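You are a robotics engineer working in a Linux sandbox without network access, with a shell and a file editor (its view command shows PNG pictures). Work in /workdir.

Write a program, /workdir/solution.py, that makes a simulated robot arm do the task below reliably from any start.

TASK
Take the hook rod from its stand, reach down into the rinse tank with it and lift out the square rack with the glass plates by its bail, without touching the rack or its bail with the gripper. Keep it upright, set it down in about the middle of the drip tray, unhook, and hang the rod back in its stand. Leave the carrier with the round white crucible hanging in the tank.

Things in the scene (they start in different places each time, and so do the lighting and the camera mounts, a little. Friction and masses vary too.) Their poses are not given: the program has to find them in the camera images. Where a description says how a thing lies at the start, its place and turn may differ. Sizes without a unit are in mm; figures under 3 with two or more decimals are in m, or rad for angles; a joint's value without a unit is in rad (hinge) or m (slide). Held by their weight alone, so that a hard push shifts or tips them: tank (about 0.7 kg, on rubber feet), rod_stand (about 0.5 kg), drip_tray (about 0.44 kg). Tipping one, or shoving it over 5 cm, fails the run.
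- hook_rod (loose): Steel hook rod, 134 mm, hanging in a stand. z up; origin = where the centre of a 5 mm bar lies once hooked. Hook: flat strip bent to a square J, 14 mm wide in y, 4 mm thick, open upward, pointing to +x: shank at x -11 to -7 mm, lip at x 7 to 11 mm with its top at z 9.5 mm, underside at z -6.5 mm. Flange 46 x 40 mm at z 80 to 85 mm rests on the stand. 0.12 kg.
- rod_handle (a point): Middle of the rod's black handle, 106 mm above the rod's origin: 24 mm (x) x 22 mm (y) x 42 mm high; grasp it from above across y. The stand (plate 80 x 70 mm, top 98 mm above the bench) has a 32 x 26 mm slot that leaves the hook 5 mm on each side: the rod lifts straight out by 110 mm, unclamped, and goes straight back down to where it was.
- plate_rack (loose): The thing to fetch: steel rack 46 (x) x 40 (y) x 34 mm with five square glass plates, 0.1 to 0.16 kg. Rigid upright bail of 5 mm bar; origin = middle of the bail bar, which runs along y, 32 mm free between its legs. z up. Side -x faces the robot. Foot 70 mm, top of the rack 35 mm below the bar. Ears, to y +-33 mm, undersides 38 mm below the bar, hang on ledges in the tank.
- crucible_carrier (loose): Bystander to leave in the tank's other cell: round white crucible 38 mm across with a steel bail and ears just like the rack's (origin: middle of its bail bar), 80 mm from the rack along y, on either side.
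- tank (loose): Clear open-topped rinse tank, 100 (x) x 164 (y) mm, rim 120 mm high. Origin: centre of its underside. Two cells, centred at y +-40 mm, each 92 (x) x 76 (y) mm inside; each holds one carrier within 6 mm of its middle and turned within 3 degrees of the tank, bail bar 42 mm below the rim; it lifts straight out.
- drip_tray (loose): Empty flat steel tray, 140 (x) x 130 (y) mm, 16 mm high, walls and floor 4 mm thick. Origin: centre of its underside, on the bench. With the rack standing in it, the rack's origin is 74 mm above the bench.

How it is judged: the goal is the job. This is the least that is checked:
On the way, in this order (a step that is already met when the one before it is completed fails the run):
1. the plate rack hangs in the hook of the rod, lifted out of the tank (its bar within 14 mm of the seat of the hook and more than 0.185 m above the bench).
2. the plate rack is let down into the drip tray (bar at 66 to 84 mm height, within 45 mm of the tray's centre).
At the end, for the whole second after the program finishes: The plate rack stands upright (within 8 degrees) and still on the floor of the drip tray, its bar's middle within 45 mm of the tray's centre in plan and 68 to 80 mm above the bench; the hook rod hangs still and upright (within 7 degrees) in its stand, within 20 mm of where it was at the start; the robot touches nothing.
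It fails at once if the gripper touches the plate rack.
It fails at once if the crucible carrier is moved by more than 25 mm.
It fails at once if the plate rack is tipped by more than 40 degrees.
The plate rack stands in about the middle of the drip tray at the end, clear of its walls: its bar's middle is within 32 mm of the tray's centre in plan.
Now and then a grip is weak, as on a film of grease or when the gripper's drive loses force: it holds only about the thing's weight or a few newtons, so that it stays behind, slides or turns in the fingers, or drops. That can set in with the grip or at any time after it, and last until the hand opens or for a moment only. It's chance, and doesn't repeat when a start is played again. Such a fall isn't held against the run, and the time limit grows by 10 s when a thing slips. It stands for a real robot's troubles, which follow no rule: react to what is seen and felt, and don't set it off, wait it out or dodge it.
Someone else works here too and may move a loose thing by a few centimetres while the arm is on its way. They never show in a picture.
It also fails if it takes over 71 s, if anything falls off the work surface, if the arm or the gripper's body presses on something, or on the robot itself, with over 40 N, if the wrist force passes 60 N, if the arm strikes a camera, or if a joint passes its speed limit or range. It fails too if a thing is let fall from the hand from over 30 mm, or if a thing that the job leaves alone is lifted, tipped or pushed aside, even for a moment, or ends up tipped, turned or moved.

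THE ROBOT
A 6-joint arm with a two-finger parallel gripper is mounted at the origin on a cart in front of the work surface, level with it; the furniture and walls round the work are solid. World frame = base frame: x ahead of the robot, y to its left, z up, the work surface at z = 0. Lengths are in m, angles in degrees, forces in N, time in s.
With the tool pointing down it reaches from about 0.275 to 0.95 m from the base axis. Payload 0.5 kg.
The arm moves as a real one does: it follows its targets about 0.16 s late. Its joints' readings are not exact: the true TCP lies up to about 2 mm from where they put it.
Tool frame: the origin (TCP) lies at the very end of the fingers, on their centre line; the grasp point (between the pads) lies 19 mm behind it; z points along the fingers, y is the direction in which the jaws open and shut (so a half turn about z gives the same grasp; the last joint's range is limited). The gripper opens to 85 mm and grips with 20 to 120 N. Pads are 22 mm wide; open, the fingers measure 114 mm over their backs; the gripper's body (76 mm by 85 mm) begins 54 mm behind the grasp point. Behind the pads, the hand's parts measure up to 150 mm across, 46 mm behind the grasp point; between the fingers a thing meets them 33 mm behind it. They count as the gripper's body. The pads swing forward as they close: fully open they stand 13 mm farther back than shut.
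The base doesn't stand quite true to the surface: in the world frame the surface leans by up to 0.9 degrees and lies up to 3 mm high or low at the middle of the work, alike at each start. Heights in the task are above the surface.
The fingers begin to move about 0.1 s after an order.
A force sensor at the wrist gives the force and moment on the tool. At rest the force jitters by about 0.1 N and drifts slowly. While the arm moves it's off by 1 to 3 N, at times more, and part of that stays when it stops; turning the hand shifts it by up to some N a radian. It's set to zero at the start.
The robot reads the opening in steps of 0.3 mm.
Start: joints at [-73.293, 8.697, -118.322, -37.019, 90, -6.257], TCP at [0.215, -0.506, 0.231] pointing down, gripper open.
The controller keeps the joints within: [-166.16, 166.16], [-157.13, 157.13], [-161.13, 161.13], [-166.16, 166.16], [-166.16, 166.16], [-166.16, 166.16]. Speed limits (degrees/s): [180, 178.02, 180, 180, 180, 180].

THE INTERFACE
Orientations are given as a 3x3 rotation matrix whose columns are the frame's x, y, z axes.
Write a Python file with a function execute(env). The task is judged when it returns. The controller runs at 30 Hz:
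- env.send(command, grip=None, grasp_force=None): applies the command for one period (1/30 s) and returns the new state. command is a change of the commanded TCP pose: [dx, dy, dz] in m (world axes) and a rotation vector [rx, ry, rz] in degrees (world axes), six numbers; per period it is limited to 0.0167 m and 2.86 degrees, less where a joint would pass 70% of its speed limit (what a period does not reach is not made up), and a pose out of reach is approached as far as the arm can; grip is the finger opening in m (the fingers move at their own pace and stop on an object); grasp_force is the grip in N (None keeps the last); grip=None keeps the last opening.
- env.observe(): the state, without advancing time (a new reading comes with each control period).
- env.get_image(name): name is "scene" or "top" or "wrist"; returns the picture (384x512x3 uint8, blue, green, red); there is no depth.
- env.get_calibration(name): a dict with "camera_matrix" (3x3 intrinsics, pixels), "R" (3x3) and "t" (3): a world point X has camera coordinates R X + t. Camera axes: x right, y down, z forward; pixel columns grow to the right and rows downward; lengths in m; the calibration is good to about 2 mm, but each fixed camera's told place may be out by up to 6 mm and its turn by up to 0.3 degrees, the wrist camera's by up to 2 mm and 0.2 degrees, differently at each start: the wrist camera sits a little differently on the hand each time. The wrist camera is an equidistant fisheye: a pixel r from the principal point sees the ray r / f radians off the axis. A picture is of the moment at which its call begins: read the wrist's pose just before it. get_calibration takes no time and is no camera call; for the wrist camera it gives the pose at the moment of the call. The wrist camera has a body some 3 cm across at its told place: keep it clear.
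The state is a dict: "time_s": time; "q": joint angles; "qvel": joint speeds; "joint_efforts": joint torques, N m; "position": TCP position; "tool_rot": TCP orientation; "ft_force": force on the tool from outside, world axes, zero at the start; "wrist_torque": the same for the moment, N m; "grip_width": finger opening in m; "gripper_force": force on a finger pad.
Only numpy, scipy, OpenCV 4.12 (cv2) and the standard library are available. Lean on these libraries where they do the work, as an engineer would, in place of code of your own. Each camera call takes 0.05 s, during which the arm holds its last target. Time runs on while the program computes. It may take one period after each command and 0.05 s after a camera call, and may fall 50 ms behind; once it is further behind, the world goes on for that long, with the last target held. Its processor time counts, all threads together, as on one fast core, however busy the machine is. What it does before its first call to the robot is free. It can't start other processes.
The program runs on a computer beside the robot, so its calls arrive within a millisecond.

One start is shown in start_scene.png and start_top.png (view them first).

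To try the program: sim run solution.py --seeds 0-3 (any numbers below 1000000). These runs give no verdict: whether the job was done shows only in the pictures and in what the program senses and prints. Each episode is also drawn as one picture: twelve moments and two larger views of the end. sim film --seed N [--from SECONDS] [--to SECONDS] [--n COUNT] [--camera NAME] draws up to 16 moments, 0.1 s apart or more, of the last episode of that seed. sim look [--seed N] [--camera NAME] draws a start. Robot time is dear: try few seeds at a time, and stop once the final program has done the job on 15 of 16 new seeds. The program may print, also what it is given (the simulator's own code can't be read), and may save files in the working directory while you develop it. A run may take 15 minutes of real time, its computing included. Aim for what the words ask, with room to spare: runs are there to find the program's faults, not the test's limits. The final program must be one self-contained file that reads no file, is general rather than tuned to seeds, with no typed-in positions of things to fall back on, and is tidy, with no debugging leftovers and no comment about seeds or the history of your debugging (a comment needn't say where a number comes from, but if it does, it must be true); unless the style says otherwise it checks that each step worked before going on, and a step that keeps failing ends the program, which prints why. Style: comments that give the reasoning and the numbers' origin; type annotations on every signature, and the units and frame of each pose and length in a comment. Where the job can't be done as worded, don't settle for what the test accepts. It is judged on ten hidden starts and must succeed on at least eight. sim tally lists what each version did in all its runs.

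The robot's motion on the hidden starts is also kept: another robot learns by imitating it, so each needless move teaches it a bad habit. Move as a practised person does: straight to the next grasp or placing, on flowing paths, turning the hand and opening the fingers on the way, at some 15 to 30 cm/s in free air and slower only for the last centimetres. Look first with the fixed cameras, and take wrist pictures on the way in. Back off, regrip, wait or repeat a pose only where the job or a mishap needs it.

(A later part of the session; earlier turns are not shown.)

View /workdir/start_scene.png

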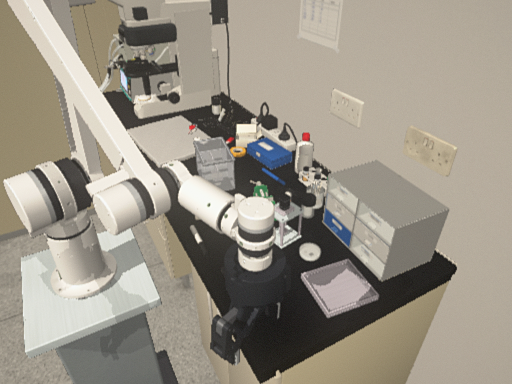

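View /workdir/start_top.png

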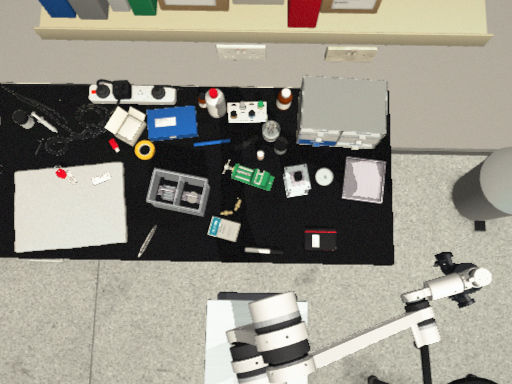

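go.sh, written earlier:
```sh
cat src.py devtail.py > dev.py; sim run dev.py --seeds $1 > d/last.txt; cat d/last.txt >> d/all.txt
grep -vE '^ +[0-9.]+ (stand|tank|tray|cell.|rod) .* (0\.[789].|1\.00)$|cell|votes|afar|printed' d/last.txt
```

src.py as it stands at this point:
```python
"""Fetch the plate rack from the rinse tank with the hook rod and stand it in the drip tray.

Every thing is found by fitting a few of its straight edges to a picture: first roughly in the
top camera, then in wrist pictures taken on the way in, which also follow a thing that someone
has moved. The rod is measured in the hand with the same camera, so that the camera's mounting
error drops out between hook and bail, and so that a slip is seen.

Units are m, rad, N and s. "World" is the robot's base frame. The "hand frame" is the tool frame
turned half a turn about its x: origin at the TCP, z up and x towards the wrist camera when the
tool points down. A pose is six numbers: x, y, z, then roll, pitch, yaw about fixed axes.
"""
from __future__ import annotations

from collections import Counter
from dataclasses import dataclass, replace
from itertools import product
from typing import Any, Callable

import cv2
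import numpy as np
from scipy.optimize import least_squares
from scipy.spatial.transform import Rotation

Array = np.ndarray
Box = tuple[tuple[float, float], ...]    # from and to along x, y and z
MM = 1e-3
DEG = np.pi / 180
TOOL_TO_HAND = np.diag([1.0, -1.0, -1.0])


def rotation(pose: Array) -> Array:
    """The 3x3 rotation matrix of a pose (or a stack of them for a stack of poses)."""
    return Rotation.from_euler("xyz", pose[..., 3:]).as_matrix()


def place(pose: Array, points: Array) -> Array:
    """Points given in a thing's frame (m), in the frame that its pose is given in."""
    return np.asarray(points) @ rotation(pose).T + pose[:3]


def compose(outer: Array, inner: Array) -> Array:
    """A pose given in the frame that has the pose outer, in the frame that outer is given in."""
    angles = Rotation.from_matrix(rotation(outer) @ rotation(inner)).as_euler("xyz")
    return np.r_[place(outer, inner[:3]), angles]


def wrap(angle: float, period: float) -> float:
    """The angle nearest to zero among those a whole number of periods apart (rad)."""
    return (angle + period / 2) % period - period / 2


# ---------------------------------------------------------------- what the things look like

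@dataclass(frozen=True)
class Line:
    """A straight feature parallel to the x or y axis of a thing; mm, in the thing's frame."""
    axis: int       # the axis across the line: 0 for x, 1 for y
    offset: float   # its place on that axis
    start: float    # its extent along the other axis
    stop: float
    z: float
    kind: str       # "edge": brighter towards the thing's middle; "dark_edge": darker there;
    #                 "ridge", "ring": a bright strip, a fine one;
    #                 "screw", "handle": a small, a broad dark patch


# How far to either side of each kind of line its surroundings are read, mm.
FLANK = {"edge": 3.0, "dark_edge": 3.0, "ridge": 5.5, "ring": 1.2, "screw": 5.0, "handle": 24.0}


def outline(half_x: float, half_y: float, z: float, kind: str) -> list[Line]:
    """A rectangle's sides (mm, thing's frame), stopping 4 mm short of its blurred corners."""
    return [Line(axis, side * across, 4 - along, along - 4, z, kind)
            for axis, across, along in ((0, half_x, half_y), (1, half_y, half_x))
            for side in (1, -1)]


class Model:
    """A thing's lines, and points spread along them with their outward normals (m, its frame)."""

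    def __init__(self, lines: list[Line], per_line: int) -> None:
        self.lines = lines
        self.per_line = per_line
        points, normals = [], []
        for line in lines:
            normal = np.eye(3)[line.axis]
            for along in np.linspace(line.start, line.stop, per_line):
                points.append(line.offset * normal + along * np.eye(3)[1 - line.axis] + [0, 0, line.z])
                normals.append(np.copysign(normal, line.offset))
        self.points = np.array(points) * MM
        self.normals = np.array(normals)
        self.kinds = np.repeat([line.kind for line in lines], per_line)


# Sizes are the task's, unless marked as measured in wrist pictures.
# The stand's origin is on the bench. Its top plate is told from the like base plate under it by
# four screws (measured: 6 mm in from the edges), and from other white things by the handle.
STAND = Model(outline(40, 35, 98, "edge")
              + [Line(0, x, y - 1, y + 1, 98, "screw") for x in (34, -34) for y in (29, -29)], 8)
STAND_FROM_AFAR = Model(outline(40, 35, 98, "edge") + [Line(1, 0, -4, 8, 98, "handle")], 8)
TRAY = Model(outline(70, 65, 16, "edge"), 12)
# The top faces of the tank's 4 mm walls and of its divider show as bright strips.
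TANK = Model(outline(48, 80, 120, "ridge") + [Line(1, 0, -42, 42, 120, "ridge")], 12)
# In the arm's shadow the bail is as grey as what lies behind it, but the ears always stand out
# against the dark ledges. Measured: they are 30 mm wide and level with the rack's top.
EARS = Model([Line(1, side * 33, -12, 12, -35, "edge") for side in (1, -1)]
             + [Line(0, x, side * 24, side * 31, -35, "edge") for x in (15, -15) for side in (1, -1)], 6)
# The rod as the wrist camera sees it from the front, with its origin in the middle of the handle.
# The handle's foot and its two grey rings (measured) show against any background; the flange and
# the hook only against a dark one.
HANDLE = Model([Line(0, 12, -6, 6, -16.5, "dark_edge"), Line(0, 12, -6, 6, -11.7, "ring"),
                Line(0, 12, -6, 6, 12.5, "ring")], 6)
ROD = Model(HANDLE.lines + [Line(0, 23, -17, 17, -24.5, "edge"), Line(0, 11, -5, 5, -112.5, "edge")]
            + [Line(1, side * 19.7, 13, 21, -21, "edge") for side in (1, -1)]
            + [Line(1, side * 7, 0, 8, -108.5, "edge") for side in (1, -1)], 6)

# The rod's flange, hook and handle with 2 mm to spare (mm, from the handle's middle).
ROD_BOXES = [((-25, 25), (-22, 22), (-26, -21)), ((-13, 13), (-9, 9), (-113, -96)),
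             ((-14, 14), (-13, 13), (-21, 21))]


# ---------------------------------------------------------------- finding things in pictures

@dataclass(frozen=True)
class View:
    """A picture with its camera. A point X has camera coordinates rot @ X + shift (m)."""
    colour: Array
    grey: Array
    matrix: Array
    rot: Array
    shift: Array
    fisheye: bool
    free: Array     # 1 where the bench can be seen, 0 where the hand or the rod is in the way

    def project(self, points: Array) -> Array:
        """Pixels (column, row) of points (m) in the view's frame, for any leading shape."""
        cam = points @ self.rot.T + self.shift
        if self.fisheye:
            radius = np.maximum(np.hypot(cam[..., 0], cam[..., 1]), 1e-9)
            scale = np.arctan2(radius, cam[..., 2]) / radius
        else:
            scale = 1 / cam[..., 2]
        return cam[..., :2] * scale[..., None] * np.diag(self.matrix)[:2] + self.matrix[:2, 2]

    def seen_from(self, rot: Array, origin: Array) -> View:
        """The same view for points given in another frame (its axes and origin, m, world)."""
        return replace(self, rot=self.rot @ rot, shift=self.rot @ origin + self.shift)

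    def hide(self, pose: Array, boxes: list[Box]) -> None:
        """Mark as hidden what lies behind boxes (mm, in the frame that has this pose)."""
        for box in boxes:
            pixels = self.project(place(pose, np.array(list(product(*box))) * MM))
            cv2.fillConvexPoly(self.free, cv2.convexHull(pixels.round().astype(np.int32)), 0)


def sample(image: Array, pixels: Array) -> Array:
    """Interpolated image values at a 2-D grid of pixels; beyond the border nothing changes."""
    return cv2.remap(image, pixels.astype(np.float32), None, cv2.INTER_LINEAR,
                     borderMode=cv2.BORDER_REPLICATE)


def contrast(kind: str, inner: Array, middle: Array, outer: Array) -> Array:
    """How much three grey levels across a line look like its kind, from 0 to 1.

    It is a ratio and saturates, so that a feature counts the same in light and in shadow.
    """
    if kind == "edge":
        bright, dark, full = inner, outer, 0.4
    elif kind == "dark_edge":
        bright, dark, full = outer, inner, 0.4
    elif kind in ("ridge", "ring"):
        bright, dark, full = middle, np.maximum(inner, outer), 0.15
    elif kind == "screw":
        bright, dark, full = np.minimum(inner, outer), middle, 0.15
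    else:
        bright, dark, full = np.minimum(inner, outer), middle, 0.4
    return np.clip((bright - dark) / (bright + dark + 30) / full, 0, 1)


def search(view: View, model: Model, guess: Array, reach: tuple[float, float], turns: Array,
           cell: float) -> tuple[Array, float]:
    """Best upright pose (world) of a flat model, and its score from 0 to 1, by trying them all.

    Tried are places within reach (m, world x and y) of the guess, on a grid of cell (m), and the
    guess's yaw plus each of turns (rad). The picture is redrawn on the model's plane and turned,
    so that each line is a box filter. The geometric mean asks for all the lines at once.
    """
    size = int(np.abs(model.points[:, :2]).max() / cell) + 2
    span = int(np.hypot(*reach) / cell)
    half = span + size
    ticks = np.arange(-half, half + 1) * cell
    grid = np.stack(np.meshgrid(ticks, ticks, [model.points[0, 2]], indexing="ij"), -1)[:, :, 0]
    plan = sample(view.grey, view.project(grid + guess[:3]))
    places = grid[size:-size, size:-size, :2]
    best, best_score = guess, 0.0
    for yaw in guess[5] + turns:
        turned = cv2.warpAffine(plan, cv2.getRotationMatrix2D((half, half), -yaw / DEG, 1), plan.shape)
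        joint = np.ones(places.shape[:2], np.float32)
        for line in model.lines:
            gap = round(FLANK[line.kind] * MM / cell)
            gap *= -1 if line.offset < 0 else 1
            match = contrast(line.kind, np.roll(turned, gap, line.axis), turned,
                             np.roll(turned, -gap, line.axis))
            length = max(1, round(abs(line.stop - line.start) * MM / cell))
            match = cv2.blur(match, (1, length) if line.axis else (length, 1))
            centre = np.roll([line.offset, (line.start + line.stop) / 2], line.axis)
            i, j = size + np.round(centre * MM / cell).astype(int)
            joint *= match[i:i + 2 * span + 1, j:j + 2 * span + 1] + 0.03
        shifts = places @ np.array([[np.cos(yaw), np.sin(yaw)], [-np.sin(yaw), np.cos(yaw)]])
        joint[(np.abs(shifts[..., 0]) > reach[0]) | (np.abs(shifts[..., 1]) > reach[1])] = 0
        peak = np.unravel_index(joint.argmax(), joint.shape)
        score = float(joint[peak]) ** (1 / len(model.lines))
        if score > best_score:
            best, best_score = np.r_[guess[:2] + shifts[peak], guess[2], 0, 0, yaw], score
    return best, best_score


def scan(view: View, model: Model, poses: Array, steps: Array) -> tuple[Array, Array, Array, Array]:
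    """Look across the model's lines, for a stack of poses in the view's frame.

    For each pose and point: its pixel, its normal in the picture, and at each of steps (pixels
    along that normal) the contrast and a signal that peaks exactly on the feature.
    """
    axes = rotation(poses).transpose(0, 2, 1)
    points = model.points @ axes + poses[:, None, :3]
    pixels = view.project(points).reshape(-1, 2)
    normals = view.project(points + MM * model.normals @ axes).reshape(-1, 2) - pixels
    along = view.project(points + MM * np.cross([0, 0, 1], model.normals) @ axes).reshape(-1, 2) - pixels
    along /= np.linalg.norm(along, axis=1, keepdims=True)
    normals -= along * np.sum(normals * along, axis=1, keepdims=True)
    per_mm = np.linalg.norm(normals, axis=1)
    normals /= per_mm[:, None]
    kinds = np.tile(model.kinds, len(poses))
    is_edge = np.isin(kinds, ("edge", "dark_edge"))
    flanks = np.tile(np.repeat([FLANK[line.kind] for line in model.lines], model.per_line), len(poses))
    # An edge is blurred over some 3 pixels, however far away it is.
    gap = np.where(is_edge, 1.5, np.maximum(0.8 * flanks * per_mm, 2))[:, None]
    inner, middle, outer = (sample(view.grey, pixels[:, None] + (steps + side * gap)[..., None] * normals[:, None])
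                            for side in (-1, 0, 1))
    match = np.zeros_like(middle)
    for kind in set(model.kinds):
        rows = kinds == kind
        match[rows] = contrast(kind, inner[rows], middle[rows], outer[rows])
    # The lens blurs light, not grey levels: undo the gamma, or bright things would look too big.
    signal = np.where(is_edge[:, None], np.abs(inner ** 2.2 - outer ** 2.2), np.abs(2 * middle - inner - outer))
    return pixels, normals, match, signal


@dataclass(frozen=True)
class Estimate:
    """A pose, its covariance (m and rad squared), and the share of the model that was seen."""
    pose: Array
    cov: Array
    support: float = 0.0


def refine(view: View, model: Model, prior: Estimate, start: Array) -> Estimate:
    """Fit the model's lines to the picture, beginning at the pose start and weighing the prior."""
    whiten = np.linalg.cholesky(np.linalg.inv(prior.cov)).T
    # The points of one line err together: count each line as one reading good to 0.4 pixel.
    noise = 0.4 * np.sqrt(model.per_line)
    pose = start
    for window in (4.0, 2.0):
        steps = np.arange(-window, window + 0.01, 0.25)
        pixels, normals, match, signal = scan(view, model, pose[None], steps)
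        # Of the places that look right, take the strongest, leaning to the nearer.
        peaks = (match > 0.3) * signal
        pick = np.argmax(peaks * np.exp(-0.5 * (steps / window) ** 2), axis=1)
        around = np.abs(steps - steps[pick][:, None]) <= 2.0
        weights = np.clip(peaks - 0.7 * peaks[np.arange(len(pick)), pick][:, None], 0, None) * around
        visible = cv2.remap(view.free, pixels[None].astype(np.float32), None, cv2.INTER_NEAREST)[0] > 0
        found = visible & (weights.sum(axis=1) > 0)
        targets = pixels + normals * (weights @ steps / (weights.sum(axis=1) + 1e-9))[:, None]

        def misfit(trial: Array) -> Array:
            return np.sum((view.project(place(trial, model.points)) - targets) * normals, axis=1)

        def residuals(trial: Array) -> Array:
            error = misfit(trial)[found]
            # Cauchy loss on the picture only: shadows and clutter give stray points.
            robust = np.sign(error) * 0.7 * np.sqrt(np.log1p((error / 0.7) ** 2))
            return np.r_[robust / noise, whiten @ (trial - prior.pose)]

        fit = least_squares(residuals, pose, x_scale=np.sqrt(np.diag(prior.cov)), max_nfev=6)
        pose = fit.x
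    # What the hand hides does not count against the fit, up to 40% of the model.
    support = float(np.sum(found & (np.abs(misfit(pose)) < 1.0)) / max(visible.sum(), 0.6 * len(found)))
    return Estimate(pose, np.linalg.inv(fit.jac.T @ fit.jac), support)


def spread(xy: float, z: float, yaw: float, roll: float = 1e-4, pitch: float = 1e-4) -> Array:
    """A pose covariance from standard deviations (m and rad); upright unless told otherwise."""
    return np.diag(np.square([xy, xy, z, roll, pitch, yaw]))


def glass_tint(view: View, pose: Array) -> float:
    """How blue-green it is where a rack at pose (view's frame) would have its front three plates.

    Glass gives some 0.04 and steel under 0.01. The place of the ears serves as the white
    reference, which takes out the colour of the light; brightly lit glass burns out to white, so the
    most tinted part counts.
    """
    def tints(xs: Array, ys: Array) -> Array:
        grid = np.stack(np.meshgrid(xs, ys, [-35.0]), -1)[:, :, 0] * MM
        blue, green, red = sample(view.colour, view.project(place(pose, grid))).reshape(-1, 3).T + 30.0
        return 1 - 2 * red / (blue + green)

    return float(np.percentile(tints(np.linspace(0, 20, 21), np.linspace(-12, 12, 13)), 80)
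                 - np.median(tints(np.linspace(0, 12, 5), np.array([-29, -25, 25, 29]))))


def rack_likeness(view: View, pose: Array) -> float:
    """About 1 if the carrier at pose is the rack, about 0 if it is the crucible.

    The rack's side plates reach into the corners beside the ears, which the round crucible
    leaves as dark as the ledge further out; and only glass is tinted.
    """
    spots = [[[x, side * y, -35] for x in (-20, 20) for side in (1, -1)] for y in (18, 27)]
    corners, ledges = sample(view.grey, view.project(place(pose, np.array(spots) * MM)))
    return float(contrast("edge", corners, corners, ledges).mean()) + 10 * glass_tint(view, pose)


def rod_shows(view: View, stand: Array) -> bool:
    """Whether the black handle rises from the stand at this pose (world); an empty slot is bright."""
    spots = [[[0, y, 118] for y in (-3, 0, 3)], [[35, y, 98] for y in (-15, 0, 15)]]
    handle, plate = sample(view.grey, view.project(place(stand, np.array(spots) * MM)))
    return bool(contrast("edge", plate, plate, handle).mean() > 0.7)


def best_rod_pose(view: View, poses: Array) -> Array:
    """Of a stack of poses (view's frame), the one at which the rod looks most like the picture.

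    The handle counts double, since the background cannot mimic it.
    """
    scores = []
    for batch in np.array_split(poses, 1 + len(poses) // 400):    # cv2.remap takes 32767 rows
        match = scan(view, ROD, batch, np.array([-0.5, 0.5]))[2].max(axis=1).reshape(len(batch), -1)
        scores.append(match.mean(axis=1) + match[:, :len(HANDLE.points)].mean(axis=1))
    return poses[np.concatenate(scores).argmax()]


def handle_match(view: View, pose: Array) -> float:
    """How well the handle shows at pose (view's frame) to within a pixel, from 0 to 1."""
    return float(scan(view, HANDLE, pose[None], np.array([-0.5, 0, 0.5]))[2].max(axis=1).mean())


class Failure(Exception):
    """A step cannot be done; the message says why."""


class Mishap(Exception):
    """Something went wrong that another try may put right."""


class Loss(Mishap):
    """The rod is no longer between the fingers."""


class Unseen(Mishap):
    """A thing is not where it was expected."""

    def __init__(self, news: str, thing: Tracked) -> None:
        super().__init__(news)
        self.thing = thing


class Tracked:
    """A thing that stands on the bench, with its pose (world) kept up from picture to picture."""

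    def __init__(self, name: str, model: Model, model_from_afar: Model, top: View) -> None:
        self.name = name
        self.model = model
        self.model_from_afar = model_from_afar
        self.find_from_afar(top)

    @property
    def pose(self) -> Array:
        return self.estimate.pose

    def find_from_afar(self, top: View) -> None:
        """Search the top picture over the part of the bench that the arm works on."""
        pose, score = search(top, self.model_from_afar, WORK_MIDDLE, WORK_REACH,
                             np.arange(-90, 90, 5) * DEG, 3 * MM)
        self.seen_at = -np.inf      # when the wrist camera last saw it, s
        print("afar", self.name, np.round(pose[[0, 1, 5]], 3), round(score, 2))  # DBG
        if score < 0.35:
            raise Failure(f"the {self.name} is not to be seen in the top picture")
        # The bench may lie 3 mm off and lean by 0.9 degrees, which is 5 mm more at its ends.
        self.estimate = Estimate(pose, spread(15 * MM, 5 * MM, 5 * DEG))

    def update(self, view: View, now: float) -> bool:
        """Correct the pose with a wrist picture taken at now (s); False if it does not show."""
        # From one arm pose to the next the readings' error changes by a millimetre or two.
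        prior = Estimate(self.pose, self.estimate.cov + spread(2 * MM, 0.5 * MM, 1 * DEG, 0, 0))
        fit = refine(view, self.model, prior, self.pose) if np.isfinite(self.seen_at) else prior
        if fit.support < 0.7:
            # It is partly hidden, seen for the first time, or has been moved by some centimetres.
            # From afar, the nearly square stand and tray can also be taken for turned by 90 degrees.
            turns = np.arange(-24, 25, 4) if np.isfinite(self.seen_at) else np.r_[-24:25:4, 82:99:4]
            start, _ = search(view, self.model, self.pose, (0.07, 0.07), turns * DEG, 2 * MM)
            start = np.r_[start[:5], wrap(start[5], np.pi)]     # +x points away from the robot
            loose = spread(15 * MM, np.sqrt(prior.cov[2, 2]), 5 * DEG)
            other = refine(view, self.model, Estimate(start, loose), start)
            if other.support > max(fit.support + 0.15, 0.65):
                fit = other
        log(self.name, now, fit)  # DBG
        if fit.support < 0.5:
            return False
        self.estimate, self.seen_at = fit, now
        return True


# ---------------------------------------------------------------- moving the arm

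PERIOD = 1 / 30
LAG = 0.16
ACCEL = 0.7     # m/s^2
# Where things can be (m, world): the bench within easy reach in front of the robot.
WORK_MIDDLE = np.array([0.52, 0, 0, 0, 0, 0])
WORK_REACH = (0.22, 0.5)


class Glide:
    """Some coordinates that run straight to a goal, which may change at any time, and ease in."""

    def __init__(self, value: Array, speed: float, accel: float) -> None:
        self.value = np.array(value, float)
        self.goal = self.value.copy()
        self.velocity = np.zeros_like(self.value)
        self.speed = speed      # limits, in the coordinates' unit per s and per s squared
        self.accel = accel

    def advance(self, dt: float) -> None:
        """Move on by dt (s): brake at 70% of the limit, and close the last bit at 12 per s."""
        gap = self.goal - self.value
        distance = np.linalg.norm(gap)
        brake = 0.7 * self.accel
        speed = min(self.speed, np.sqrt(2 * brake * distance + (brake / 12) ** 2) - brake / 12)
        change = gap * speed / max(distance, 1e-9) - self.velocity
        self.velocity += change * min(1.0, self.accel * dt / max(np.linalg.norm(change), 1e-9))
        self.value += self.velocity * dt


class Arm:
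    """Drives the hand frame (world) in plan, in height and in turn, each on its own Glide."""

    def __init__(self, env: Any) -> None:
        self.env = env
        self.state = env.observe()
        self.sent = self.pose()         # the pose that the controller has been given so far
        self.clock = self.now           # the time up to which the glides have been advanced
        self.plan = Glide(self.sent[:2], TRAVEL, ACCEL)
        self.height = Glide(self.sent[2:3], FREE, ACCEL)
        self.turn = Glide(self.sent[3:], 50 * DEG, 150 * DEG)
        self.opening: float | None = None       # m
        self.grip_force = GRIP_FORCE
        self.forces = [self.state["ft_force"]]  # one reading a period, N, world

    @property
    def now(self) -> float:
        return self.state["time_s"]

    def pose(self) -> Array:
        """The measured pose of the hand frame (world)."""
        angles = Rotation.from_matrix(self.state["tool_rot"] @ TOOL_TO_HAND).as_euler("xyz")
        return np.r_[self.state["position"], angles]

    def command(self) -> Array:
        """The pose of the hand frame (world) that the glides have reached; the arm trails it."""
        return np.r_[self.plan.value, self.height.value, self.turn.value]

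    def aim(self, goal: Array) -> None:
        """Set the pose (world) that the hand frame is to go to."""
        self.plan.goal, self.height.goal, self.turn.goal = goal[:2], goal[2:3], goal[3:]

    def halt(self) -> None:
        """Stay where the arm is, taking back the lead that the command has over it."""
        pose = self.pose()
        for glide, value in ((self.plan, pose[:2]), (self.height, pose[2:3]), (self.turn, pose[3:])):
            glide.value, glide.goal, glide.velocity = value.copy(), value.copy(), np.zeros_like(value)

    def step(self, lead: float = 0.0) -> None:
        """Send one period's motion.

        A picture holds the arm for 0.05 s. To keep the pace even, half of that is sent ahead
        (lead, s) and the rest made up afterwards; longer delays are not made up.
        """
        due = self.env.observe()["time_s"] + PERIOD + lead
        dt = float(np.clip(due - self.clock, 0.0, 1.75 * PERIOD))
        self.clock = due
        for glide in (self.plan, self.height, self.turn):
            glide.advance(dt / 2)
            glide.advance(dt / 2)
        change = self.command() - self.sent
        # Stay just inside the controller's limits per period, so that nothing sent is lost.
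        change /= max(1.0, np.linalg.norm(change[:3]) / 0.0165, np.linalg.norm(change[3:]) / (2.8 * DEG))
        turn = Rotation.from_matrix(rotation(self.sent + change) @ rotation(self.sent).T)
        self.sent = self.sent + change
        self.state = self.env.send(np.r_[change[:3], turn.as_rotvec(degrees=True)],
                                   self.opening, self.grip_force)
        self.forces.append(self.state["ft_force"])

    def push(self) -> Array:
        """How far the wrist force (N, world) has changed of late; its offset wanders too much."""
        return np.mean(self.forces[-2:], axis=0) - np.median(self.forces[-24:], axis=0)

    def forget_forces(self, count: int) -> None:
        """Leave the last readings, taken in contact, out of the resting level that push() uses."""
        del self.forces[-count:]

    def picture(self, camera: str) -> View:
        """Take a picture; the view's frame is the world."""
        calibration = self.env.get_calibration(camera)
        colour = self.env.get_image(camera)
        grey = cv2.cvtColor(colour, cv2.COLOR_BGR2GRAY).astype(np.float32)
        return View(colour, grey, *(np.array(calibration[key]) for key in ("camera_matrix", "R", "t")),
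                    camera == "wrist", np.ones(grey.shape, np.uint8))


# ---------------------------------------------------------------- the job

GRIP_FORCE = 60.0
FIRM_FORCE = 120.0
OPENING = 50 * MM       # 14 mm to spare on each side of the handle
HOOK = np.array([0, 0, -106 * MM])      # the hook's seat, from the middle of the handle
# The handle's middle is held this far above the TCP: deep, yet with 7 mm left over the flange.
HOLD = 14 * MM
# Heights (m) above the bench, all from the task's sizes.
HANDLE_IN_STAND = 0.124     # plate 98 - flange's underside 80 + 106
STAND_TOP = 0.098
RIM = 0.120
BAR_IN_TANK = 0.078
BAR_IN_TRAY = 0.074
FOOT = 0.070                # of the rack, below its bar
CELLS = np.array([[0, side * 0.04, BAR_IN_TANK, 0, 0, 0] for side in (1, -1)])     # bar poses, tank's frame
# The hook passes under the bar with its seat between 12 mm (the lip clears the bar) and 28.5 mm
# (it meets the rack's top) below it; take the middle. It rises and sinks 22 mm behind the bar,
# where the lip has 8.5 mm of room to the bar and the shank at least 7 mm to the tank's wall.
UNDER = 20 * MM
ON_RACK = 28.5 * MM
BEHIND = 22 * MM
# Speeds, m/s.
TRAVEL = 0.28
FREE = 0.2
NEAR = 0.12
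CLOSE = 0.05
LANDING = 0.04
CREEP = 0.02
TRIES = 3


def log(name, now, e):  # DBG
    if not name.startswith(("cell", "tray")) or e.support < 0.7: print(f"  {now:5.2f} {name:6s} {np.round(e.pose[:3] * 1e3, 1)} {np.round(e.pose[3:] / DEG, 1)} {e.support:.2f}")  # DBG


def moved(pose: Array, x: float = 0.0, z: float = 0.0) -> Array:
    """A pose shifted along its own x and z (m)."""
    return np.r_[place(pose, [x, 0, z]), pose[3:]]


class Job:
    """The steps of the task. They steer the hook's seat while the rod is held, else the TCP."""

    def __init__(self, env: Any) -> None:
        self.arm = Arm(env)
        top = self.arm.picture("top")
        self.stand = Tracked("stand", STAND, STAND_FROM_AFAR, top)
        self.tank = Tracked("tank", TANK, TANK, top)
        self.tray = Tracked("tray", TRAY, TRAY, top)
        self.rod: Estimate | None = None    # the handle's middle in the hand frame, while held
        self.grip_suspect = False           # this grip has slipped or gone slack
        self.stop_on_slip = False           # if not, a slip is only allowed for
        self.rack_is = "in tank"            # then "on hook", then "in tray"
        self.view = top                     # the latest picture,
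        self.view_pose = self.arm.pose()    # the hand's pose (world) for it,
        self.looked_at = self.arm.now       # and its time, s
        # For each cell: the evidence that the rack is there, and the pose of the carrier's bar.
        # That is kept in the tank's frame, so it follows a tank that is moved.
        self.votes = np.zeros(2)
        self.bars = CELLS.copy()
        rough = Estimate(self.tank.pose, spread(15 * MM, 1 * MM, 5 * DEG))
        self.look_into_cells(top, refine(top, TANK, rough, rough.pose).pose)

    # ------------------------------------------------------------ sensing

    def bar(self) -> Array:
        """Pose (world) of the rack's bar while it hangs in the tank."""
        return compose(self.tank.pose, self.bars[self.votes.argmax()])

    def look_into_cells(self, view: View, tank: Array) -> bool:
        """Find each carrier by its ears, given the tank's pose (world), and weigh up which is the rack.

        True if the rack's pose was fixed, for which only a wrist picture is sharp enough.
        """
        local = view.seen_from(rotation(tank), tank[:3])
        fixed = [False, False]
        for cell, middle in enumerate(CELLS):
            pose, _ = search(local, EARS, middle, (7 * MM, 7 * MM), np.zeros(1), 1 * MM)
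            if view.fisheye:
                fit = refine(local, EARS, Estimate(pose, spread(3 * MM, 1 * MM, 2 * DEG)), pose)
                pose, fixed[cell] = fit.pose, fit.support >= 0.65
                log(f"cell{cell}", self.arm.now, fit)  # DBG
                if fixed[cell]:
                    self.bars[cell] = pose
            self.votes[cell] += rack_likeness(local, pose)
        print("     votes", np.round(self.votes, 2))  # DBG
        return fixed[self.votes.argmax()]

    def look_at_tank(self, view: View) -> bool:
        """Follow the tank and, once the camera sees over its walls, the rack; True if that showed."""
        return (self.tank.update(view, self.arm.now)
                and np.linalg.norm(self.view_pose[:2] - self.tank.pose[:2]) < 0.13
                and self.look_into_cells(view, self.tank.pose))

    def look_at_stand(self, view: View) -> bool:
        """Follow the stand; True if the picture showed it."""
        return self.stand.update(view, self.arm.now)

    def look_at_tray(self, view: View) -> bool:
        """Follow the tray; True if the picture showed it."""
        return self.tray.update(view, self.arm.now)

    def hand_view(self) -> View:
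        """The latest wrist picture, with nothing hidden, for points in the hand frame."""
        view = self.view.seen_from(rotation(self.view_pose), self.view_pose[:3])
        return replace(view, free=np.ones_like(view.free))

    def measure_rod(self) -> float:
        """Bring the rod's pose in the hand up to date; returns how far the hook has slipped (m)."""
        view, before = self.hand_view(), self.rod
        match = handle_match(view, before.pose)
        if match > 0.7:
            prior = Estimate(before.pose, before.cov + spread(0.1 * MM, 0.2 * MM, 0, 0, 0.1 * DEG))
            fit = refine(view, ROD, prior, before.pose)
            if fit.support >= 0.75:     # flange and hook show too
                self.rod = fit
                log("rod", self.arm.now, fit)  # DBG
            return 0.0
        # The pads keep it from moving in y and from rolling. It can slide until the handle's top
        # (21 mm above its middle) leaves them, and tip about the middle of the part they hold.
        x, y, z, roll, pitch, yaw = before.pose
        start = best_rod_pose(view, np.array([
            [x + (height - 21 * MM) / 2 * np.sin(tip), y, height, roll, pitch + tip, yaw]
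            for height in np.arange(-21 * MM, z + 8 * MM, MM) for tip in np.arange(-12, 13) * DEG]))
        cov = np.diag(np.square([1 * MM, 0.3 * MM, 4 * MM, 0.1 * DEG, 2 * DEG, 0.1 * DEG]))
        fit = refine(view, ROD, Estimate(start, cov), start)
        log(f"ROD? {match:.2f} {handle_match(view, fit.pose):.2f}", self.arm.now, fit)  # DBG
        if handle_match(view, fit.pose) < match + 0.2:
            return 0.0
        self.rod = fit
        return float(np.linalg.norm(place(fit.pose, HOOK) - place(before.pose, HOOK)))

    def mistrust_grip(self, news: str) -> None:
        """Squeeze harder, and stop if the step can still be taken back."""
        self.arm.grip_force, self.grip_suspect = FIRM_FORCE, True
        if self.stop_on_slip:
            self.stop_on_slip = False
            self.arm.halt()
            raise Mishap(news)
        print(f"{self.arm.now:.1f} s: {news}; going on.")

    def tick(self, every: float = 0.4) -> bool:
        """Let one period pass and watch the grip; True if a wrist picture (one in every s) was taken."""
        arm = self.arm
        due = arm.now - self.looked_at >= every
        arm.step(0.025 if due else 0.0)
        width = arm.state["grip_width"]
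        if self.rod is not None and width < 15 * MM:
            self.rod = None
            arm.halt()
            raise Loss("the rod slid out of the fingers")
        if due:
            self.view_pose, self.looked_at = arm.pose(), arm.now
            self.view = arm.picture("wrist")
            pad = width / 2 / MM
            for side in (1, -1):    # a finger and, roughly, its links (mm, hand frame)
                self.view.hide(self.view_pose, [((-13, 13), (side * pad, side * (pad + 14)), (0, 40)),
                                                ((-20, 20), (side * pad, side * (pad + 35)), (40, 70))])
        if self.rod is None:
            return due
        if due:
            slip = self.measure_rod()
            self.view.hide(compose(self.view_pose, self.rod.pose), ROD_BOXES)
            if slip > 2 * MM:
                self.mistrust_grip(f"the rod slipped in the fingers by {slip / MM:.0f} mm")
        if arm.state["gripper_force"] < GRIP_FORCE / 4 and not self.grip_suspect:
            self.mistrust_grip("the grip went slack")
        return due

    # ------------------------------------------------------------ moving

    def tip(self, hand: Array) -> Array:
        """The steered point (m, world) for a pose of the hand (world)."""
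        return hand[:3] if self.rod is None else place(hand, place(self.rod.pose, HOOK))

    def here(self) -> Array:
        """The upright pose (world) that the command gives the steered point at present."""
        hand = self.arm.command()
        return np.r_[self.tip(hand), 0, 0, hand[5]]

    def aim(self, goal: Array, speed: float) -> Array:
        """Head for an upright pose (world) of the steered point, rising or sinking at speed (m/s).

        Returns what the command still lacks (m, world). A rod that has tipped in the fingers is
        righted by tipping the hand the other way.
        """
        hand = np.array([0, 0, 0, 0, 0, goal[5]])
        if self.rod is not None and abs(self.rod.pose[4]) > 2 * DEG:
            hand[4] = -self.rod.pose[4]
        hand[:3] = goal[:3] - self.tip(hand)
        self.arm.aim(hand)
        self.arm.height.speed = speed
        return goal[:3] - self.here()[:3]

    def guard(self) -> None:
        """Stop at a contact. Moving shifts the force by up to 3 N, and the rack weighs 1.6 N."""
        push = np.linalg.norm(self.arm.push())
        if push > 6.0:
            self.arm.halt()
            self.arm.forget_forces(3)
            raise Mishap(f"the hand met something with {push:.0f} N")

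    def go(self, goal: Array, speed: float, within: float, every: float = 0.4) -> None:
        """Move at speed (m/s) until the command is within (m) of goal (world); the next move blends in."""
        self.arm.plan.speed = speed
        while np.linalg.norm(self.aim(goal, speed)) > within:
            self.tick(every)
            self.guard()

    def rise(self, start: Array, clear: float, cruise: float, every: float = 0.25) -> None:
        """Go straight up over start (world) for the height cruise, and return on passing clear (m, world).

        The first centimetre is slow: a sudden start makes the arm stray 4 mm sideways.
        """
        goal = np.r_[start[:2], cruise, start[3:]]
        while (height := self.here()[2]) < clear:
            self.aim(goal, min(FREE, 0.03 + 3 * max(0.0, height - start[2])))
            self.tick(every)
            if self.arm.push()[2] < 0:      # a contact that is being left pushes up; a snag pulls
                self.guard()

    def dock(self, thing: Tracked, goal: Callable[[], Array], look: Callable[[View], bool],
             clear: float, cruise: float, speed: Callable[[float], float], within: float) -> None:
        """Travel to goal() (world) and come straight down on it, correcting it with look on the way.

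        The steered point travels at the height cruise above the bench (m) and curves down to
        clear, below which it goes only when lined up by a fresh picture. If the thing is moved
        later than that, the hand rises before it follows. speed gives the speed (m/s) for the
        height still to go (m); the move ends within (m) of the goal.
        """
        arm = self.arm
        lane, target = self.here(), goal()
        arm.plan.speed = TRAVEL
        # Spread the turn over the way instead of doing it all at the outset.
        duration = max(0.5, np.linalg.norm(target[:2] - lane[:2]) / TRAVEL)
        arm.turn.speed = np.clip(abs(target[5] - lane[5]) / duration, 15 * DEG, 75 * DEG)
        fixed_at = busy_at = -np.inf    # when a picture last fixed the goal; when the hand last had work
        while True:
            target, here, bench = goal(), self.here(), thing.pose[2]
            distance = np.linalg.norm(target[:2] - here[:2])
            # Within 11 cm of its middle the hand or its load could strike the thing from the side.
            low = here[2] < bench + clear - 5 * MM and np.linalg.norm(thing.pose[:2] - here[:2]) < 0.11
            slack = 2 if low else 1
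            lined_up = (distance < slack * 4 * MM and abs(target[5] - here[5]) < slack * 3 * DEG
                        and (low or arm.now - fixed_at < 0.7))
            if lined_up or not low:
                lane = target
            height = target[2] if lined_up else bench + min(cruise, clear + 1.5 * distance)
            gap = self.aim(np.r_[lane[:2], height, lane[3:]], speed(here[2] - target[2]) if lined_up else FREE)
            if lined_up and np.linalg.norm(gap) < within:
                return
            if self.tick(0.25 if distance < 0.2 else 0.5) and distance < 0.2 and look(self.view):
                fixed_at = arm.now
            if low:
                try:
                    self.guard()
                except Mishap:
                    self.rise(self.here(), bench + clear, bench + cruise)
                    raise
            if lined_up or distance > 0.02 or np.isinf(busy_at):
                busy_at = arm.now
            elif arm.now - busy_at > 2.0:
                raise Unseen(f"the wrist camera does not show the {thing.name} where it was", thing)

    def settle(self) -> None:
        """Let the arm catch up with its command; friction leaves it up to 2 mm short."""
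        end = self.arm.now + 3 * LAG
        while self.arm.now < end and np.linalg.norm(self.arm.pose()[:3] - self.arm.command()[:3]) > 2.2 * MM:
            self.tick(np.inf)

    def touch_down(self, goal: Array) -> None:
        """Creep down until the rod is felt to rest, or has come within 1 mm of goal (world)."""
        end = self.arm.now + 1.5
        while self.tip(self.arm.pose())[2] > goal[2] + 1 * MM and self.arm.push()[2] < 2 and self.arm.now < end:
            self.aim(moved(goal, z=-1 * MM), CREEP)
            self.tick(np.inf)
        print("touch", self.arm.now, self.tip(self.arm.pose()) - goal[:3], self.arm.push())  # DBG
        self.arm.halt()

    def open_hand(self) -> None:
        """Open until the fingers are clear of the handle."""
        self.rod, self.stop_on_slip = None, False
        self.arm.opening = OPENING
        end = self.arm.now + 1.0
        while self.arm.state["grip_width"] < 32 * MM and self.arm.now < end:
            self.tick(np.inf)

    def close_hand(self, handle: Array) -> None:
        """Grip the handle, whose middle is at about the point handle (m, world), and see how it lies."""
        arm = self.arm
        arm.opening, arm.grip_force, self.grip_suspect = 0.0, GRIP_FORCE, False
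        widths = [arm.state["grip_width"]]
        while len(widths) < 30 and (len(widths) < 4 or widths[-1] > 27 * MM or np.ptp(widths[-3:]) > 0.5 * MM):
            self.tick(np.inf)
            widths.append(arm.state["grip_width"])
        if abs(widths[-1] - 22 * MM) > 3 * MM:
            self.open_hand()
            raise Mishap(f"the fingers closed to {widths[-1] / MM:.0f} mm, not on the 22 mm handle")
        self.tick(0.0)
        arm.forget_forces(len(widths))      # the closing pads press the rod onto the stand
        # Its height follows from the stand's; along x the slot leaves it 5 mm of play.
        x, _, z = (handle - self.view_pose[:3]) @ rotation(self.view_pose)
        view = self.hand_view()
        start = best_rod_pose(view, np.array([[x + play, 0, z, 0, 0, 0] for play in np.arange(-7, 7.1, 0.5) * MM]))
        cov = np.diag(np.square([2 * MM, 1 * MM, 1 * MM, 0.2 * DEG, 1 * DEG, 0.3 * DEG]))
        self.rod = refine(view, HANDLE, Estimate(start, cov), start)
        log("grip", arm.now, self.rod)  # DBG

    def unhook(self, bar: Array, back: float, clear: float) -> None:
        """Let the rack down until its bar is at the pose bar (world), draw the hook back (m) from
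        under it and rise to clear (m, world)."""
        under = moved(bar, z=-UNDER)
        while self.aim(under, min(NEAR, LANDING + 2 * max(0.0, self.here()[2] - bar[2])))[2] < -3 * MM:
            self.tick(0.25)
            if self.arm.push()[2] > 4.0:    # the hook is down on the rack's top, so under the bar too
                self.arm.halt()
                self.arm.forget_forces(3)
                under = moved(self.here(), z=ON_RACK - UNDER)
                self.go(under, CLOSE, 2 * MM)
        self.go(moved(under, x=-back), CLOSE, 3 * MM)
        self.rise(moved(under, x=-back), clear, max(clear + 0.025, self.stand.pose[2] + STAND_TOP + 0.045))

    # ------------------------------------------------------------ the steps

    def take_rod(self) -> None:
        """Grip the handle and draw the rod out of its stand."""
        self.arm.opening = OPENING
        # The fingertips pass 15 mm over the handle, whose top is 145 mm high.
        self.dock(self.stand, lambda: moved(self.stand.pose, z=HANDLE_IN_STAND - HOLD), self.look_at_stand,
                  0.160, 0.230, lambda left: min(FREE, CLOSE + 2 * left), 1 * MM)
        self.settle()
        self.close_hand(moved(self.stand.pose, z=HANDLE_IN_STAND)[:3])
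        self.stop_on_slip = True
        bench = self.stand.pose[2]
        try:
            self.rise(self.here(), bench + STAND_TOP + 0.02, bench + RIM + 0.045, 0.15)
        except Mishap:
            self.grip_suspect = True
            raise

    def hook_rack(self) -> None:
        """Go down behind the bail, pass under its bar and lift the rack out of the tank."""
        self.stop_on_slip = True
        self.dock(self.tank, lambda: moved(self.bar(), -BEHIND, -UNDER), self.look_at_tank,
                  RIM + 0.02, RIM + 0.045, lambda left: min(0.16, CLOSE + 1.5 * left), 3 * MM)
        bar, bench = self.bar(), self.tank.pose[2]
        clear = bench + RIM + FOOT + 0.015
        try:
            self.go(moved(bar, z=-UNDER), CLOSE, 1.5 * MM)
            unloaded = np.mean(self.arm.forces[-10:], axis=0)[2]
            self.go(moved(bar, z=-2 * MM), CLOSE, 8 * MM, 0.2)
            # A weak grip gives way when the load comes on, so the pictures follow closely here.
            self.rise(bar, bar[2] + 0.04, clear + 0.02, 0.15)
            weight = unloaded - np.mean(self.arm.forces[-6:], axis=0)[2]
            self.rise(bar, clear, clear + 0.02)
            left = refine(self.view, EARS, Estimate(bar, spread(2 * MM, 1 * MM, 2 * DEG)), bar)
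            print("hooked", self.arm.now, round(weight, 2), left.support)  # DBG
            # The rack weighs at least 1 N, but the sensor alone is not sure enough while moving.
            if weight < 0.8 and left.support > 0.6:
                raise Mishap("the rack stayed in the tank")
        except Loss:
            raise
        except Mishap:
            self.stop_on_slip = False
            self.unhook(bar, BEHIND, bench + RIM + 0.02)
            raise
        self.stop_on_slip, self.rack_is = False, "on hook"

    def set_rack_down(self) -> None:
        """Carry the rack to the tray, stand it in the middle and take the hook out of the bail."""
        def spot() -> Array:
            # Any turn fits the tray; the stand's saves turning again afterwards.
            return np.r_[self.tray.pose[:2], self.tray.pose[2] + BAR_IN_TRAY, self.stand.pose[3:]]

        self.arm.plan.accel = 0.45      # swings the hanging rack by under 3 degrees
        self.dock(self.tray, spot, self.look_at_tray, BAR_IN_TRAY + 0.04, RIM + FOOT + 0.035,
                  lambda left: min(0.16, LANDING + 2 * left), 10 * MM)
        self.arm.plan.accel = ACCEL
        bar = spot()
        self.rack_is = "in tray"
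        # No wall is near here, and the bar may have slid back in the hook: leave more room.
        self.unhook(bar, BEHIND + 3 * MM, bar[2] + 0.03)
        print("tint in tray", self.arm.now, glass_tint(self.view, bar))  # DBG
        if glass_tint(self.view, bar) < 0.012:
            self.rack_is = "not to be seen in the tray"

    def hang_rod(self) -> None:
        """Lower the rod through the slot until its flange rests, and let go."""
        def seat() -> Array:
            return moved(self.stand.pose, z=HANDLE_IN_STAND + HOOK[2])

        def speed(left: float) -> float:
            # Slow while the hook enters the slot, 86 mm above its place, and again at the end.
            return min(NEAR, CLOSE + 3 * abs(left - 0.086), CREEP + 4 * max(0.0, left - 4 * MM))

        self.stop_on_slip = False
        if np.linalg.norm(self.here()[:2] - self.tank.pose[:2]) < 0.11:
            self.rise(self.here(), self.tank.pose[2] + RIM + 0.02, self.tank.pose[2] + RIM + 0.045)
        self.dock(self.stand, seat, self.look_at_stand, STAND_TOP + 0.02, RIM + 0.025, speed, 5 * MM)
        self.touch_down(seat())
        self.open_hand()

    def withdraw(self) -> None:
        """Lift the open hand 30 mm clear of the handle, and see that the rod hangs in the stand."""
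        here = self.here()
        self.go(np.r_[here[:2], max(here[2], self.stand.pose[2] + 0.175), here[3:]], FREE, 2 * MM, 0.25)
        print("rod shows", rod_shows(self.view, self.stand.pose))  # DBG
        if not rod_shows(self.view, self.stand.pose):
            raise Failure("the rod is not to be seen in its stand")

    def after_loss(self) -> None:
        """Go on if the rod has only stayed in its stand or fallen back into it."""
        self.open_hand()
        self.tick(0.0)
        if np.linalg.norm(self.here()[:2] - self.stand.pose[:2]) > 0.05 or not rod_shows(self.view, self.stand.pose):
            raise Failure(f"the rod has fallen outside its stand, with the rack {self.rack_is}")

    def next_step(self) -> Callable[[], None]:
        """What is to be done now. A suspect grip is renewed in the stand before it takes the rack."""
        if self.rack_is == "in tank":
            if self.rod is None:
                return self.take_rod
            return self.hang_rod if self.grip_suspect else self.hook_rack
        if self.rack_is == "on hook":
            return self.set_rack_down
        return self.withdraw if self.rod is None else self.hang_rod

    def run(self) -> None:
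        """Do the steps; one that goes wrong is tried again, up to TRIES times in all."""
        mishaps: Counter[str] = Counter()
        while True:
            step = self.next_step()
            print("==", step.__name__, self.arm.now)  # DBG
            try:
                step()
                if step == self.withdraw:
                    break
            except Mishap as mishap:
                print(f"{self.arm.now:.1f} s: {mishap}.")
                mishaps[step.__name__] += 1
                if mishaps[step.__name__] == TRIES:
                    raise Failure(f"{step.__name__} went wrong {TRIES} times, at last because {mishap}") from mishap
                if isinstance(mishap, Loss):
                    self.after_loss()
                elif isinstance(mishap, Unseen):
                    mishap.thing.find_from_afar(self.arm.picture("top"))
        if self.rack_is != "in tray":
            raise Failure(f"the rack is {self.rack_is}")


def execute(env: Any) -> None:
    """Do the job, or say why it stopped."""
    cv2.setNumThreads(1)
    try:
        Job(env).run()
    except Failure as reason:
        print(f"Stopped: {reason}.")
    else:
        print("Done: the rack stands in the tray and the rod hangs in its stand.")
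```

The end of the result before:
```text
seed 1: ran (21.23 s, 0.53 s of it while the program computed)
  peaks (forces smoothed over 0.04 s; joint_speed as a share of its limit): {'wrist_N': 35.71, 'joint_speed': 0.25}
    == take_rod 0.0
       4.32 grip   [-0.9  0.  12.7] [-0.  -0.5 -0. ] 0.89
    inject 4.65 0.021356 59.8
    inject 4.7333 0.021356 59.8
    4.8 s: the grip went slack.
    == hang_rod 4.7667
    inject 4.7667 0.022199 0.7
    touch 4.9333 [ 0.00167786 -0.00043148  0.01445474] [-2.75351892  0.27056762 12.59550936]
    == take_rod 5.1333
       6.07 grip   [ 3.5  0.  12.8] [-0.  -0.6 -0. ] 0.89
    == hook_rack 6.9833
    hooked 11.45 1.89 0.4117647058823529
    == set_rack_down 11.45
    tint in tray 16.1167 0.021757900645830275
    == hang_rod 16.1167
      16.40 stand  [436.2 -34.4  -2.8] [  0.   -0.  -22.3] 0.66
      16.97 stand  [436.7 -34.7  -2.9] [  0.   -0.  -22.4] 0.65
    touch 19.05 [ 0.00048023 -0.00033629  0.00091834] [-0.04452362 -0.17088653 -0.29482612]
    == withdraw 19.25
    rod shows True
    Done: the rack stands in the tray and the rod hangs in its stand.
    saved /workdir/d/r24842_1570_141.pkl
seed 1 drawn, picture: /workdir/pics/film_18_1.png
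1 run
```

```bash
cd /workdir; cat > ed.py <<'E'
s=open('/workdir/src.py').read()
def R(a,b):
    global s
    assert s.count(a)==1,(s.count(a),a)
    s=s.replace(a,b)
def W(): open('/workdir/src.py','w').write(s)
E
python3 - <<'E'
from ed import *
R('''    def halt(self) -> None:
        """Stay where the arm is, taking back the lead that the command has over it."""
        pose = self.pose()
''','''    def halt(self, coast: float = 0.0) -> None:
        """Stop, taking back the command's lead over the arm but for the share coast."""
        pose = self.pose() + coast * (self.command() - self.pose())
''')
R('''            self.arm.halt()
            raise Mishap(news)
''','''            # The arm cannot stop dead; coming back to where it was would press the rod down.
            self.arm.halt(coast=0.6)
            self.settle()
            self.tick(0.0)
            raise Mishap(news)
''')
R("max(0.0, left - 4 * MM))","max(0.0, left - doubt))")
R('''        self.stop_on_slip = False
        if np.linalg.norm(self.here()''','''        self.stop_on_slip = False
        doubt = (10 if self.grip_suspect else 4) * MM   # how far off the rod's height may be
        if np.linalg.norm(self.here()''')
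R("RIM + 0.025, speed, 5 * MM)","RIM + 0.025, speed, doubt + MM)")
R("            arm.halt()\n            raise Loss","            arm.halt(coast=0.6)\n            raise Loss")
W()
E
printf '0.4 3 0.0225\n' > d/inj.txt; sh go.sh 1; printf '4.6 2 0.0225\n' > d/inj.txt; sh go.sh 2;  printf '6.6 2 0.0225\n' > d/inj.txt; sh go.sh 3; printf '0.45 20 0.024\n' > d/inj.txt; sh go.sh 4 | grep -v inject
```

```text
seed 1: ran (21.42 s, 0.53 s of it while the program computed)
  peaks (forces smoothed over 0.04 s; joint_speed as a share of its limit): {'wrist_N': 6.6, 'joint_speed': 0.24}
    == take_rod 0.0
       4.32 grip   [-0.9  0.  12.7] [-0.  -0.5 -0. ] 0.89
    inject 4.65 0.021356 59.8
    inject 4.7333 0.021356 59.8
    inject 4.7667 0.022199 0.7
       4.90 ROD? 0.02 0.83 [-0.8  0.  -2. ] [-0.  -0.9 -0. ] 0.33
    4.9 s: the rod slipped in the fingers by 15 mm; going on.
    4.9 s: the grip went slack.
    == hang_rod 4.9
    touch 4.9833 [ 0.00017121 -0.0003129   0.0022388 ] [-0.47824867 -0.92119067  2.03159293]
    == take_rod 5.1833
       6.22 grip   [-2.9  0.  12.8] [-0.  -0.5 -0. ] 0.89
    == hook_rack 7.1667
    hooked 11.6333 1.65 0.3055555555555556
    == set_rack_down 11.6333
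    tint in tray 16.3 0.02183182267021826
    == hang_rod 16.3
      16.58 stand  [435.2 -33.9  -2.7] [  0.  -0. -22.] 0.50
    touch 19.2333 [ 0.00048652 -0.00031066  0.00093711] [ 0.09350512 -0.03123164  0.04022389]
    == withdraw 19.4333
    rod shows True
    Done: the rack stands in the tray and the rod hangs in its stand.
    saved /workdir/d/r24918_1609_141.pkl
seed 1 drawn, picture: /workdir/pics/film_19_1.png
1 run
seed 2: ran (32.21 s, 0.47 s of it while the program computed)
  peaks (forces smoothed over 0.04 s; joint_speed as a share of its limit): {'wrist_N': 5.99, 'joint_speed': 0.25}; upsets: ['drip_tray was moved 19 mm at 24.5 s']
    == take_rod 0.0
       4.69 grip   [-1.5  0.  12.8] [-0.  -0.5 -0. ] 1.00
    == hook_rack 5.6083
    inject 9.2083 0.021356 59.2
    inject 9.2417 0.021356 59.2
       9.47 ROD? 0.02 0.92 [-2.1  0.3 -9.7] [-0.   0.9  0. ] 0.81
    9.5 s: the rod slipped in the fingers by 22 mm; going on.
    11.3 s: the grip went slack.
    == hang_rod 11.3417
    touch 14.525 [ 0.00023835 -0.00055708  0.00063325] [-0.02615355  0.09838678 -0.11548202]
    == take_rod 14.725
      15.79 grip   [ 1.9  0.  12.9] [ 0.  -0.7  0. ] 1.00
    == hook_rack 16.7417
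    hooked 21.0417 1.36 0.2
    == set_rack_down 21.0417
    tint in tray 26.3583 0.046002411836632257
    == hang_rod 26.3583
    touch 29.9917 [ 0.00043998 -0.00023715  0.00095673] [-0.22895722 -0.54068756  0.0484493 ]
    == withdraw 30.1917
    rod shows True
    Done: the rack stands in the tray and the rod hangs in its stand.
    saved /workdir/d/r25025_1632_971.pkl
seed 2 drawn, picture: /workdir/pics/film_20_2.png
1 run
seed 3: ran (12.52 s, 0.46 s of it while the program computed)
  peaks (forces smoothed over 0.04 s; joint_speed as a share of its limit): {'wrist_N': 5.48, 'joint_speed': 0.23}; upsets: ['drip_tray was moved 25 mm at 1.9 s']
    == take_rod 0.0
       3.99 grip   [-2.1  0.  12.8] [-0.  -0.6 -0. ] 1.00
    == hook_rack 4.9083
    hooked 10.0083 1.6 0.3611111111111111
    == set_rack_down 10.0083
    inject 10.525 0.021356 59.0
    inject 10.6083 0.021356 59.0
    10.6 s: the grip went slack; going on.
    10.8 s: the rod slid out of the fingers.
    Stopped: the rod has fallen outside its stand, with the rack on hook.
    saved /workdir/d/r25056_1655_780.pkl
seed 3 drawn, picture: /workdir/pics/film_21_3.png
1 run
seed 4: ran (21.71 s, 0.47 s of it while the program computed)
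  peaks (forces smoothed over 0.04 s; joint_speed as a share of its limit): {'wrist_N': 6.26, 'joint_speed': 0.26}
    == take_rod 0.0
       4.14 grip   [-1.5  0.  12.8] [ 0.  -0.6  0. ] 1.00
       4.76 ROD? 0.05 0.62 [-1.5  0.  -5.7] [ 0.  -0.2  0. ] 0.26
    4.8 s: the rod slipped in the fingers by 19 mm; going on.
    4.8 s: the grip went slack.
    == hang_rod 4.7583
    touch 5.0417 [-0.00141545  0.00039088  0.0007683 ] [-0.23219984  0.20987324 -0.28942903]
    == take_rod 5.2083
       6.24 grip   [-3.9  0.  12.8] [ 0.  -0.6  0. ] 1.00
    == hook_rack 7.1583
    hooked 11.875 1.57 0.4117647058823529
    == set_rack_down 11.875
    tint in tray 16.6417 0.037017435288990756
    == hang_rod 16.6417
      16.68 stand  [412.  -69.7  -4.7] [  0.   -0.  -21.1] 0.36
      16.96 stand  [412.2 -69.7  -4.7] [  0.   -0.  -21.2] 0.42
      17.52 stand  [412.3 -69.9  -4.9] [  0.   -0.  -21.3] 0.44
    touch 19.525 [ 0.00047391 -0.00030163  0.00075301] [ 0.07176576 -0.05077191  0.15061348]
    == withdraw 19.725
    rod shows True
    Done: the rack stands in the tray and the rod hangs in its stand.
    saved /workdir/d/r25118_1679_48.pkl
seed 4 drawn, picture: /workdir/pics/film_22_4.png
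1 run
```

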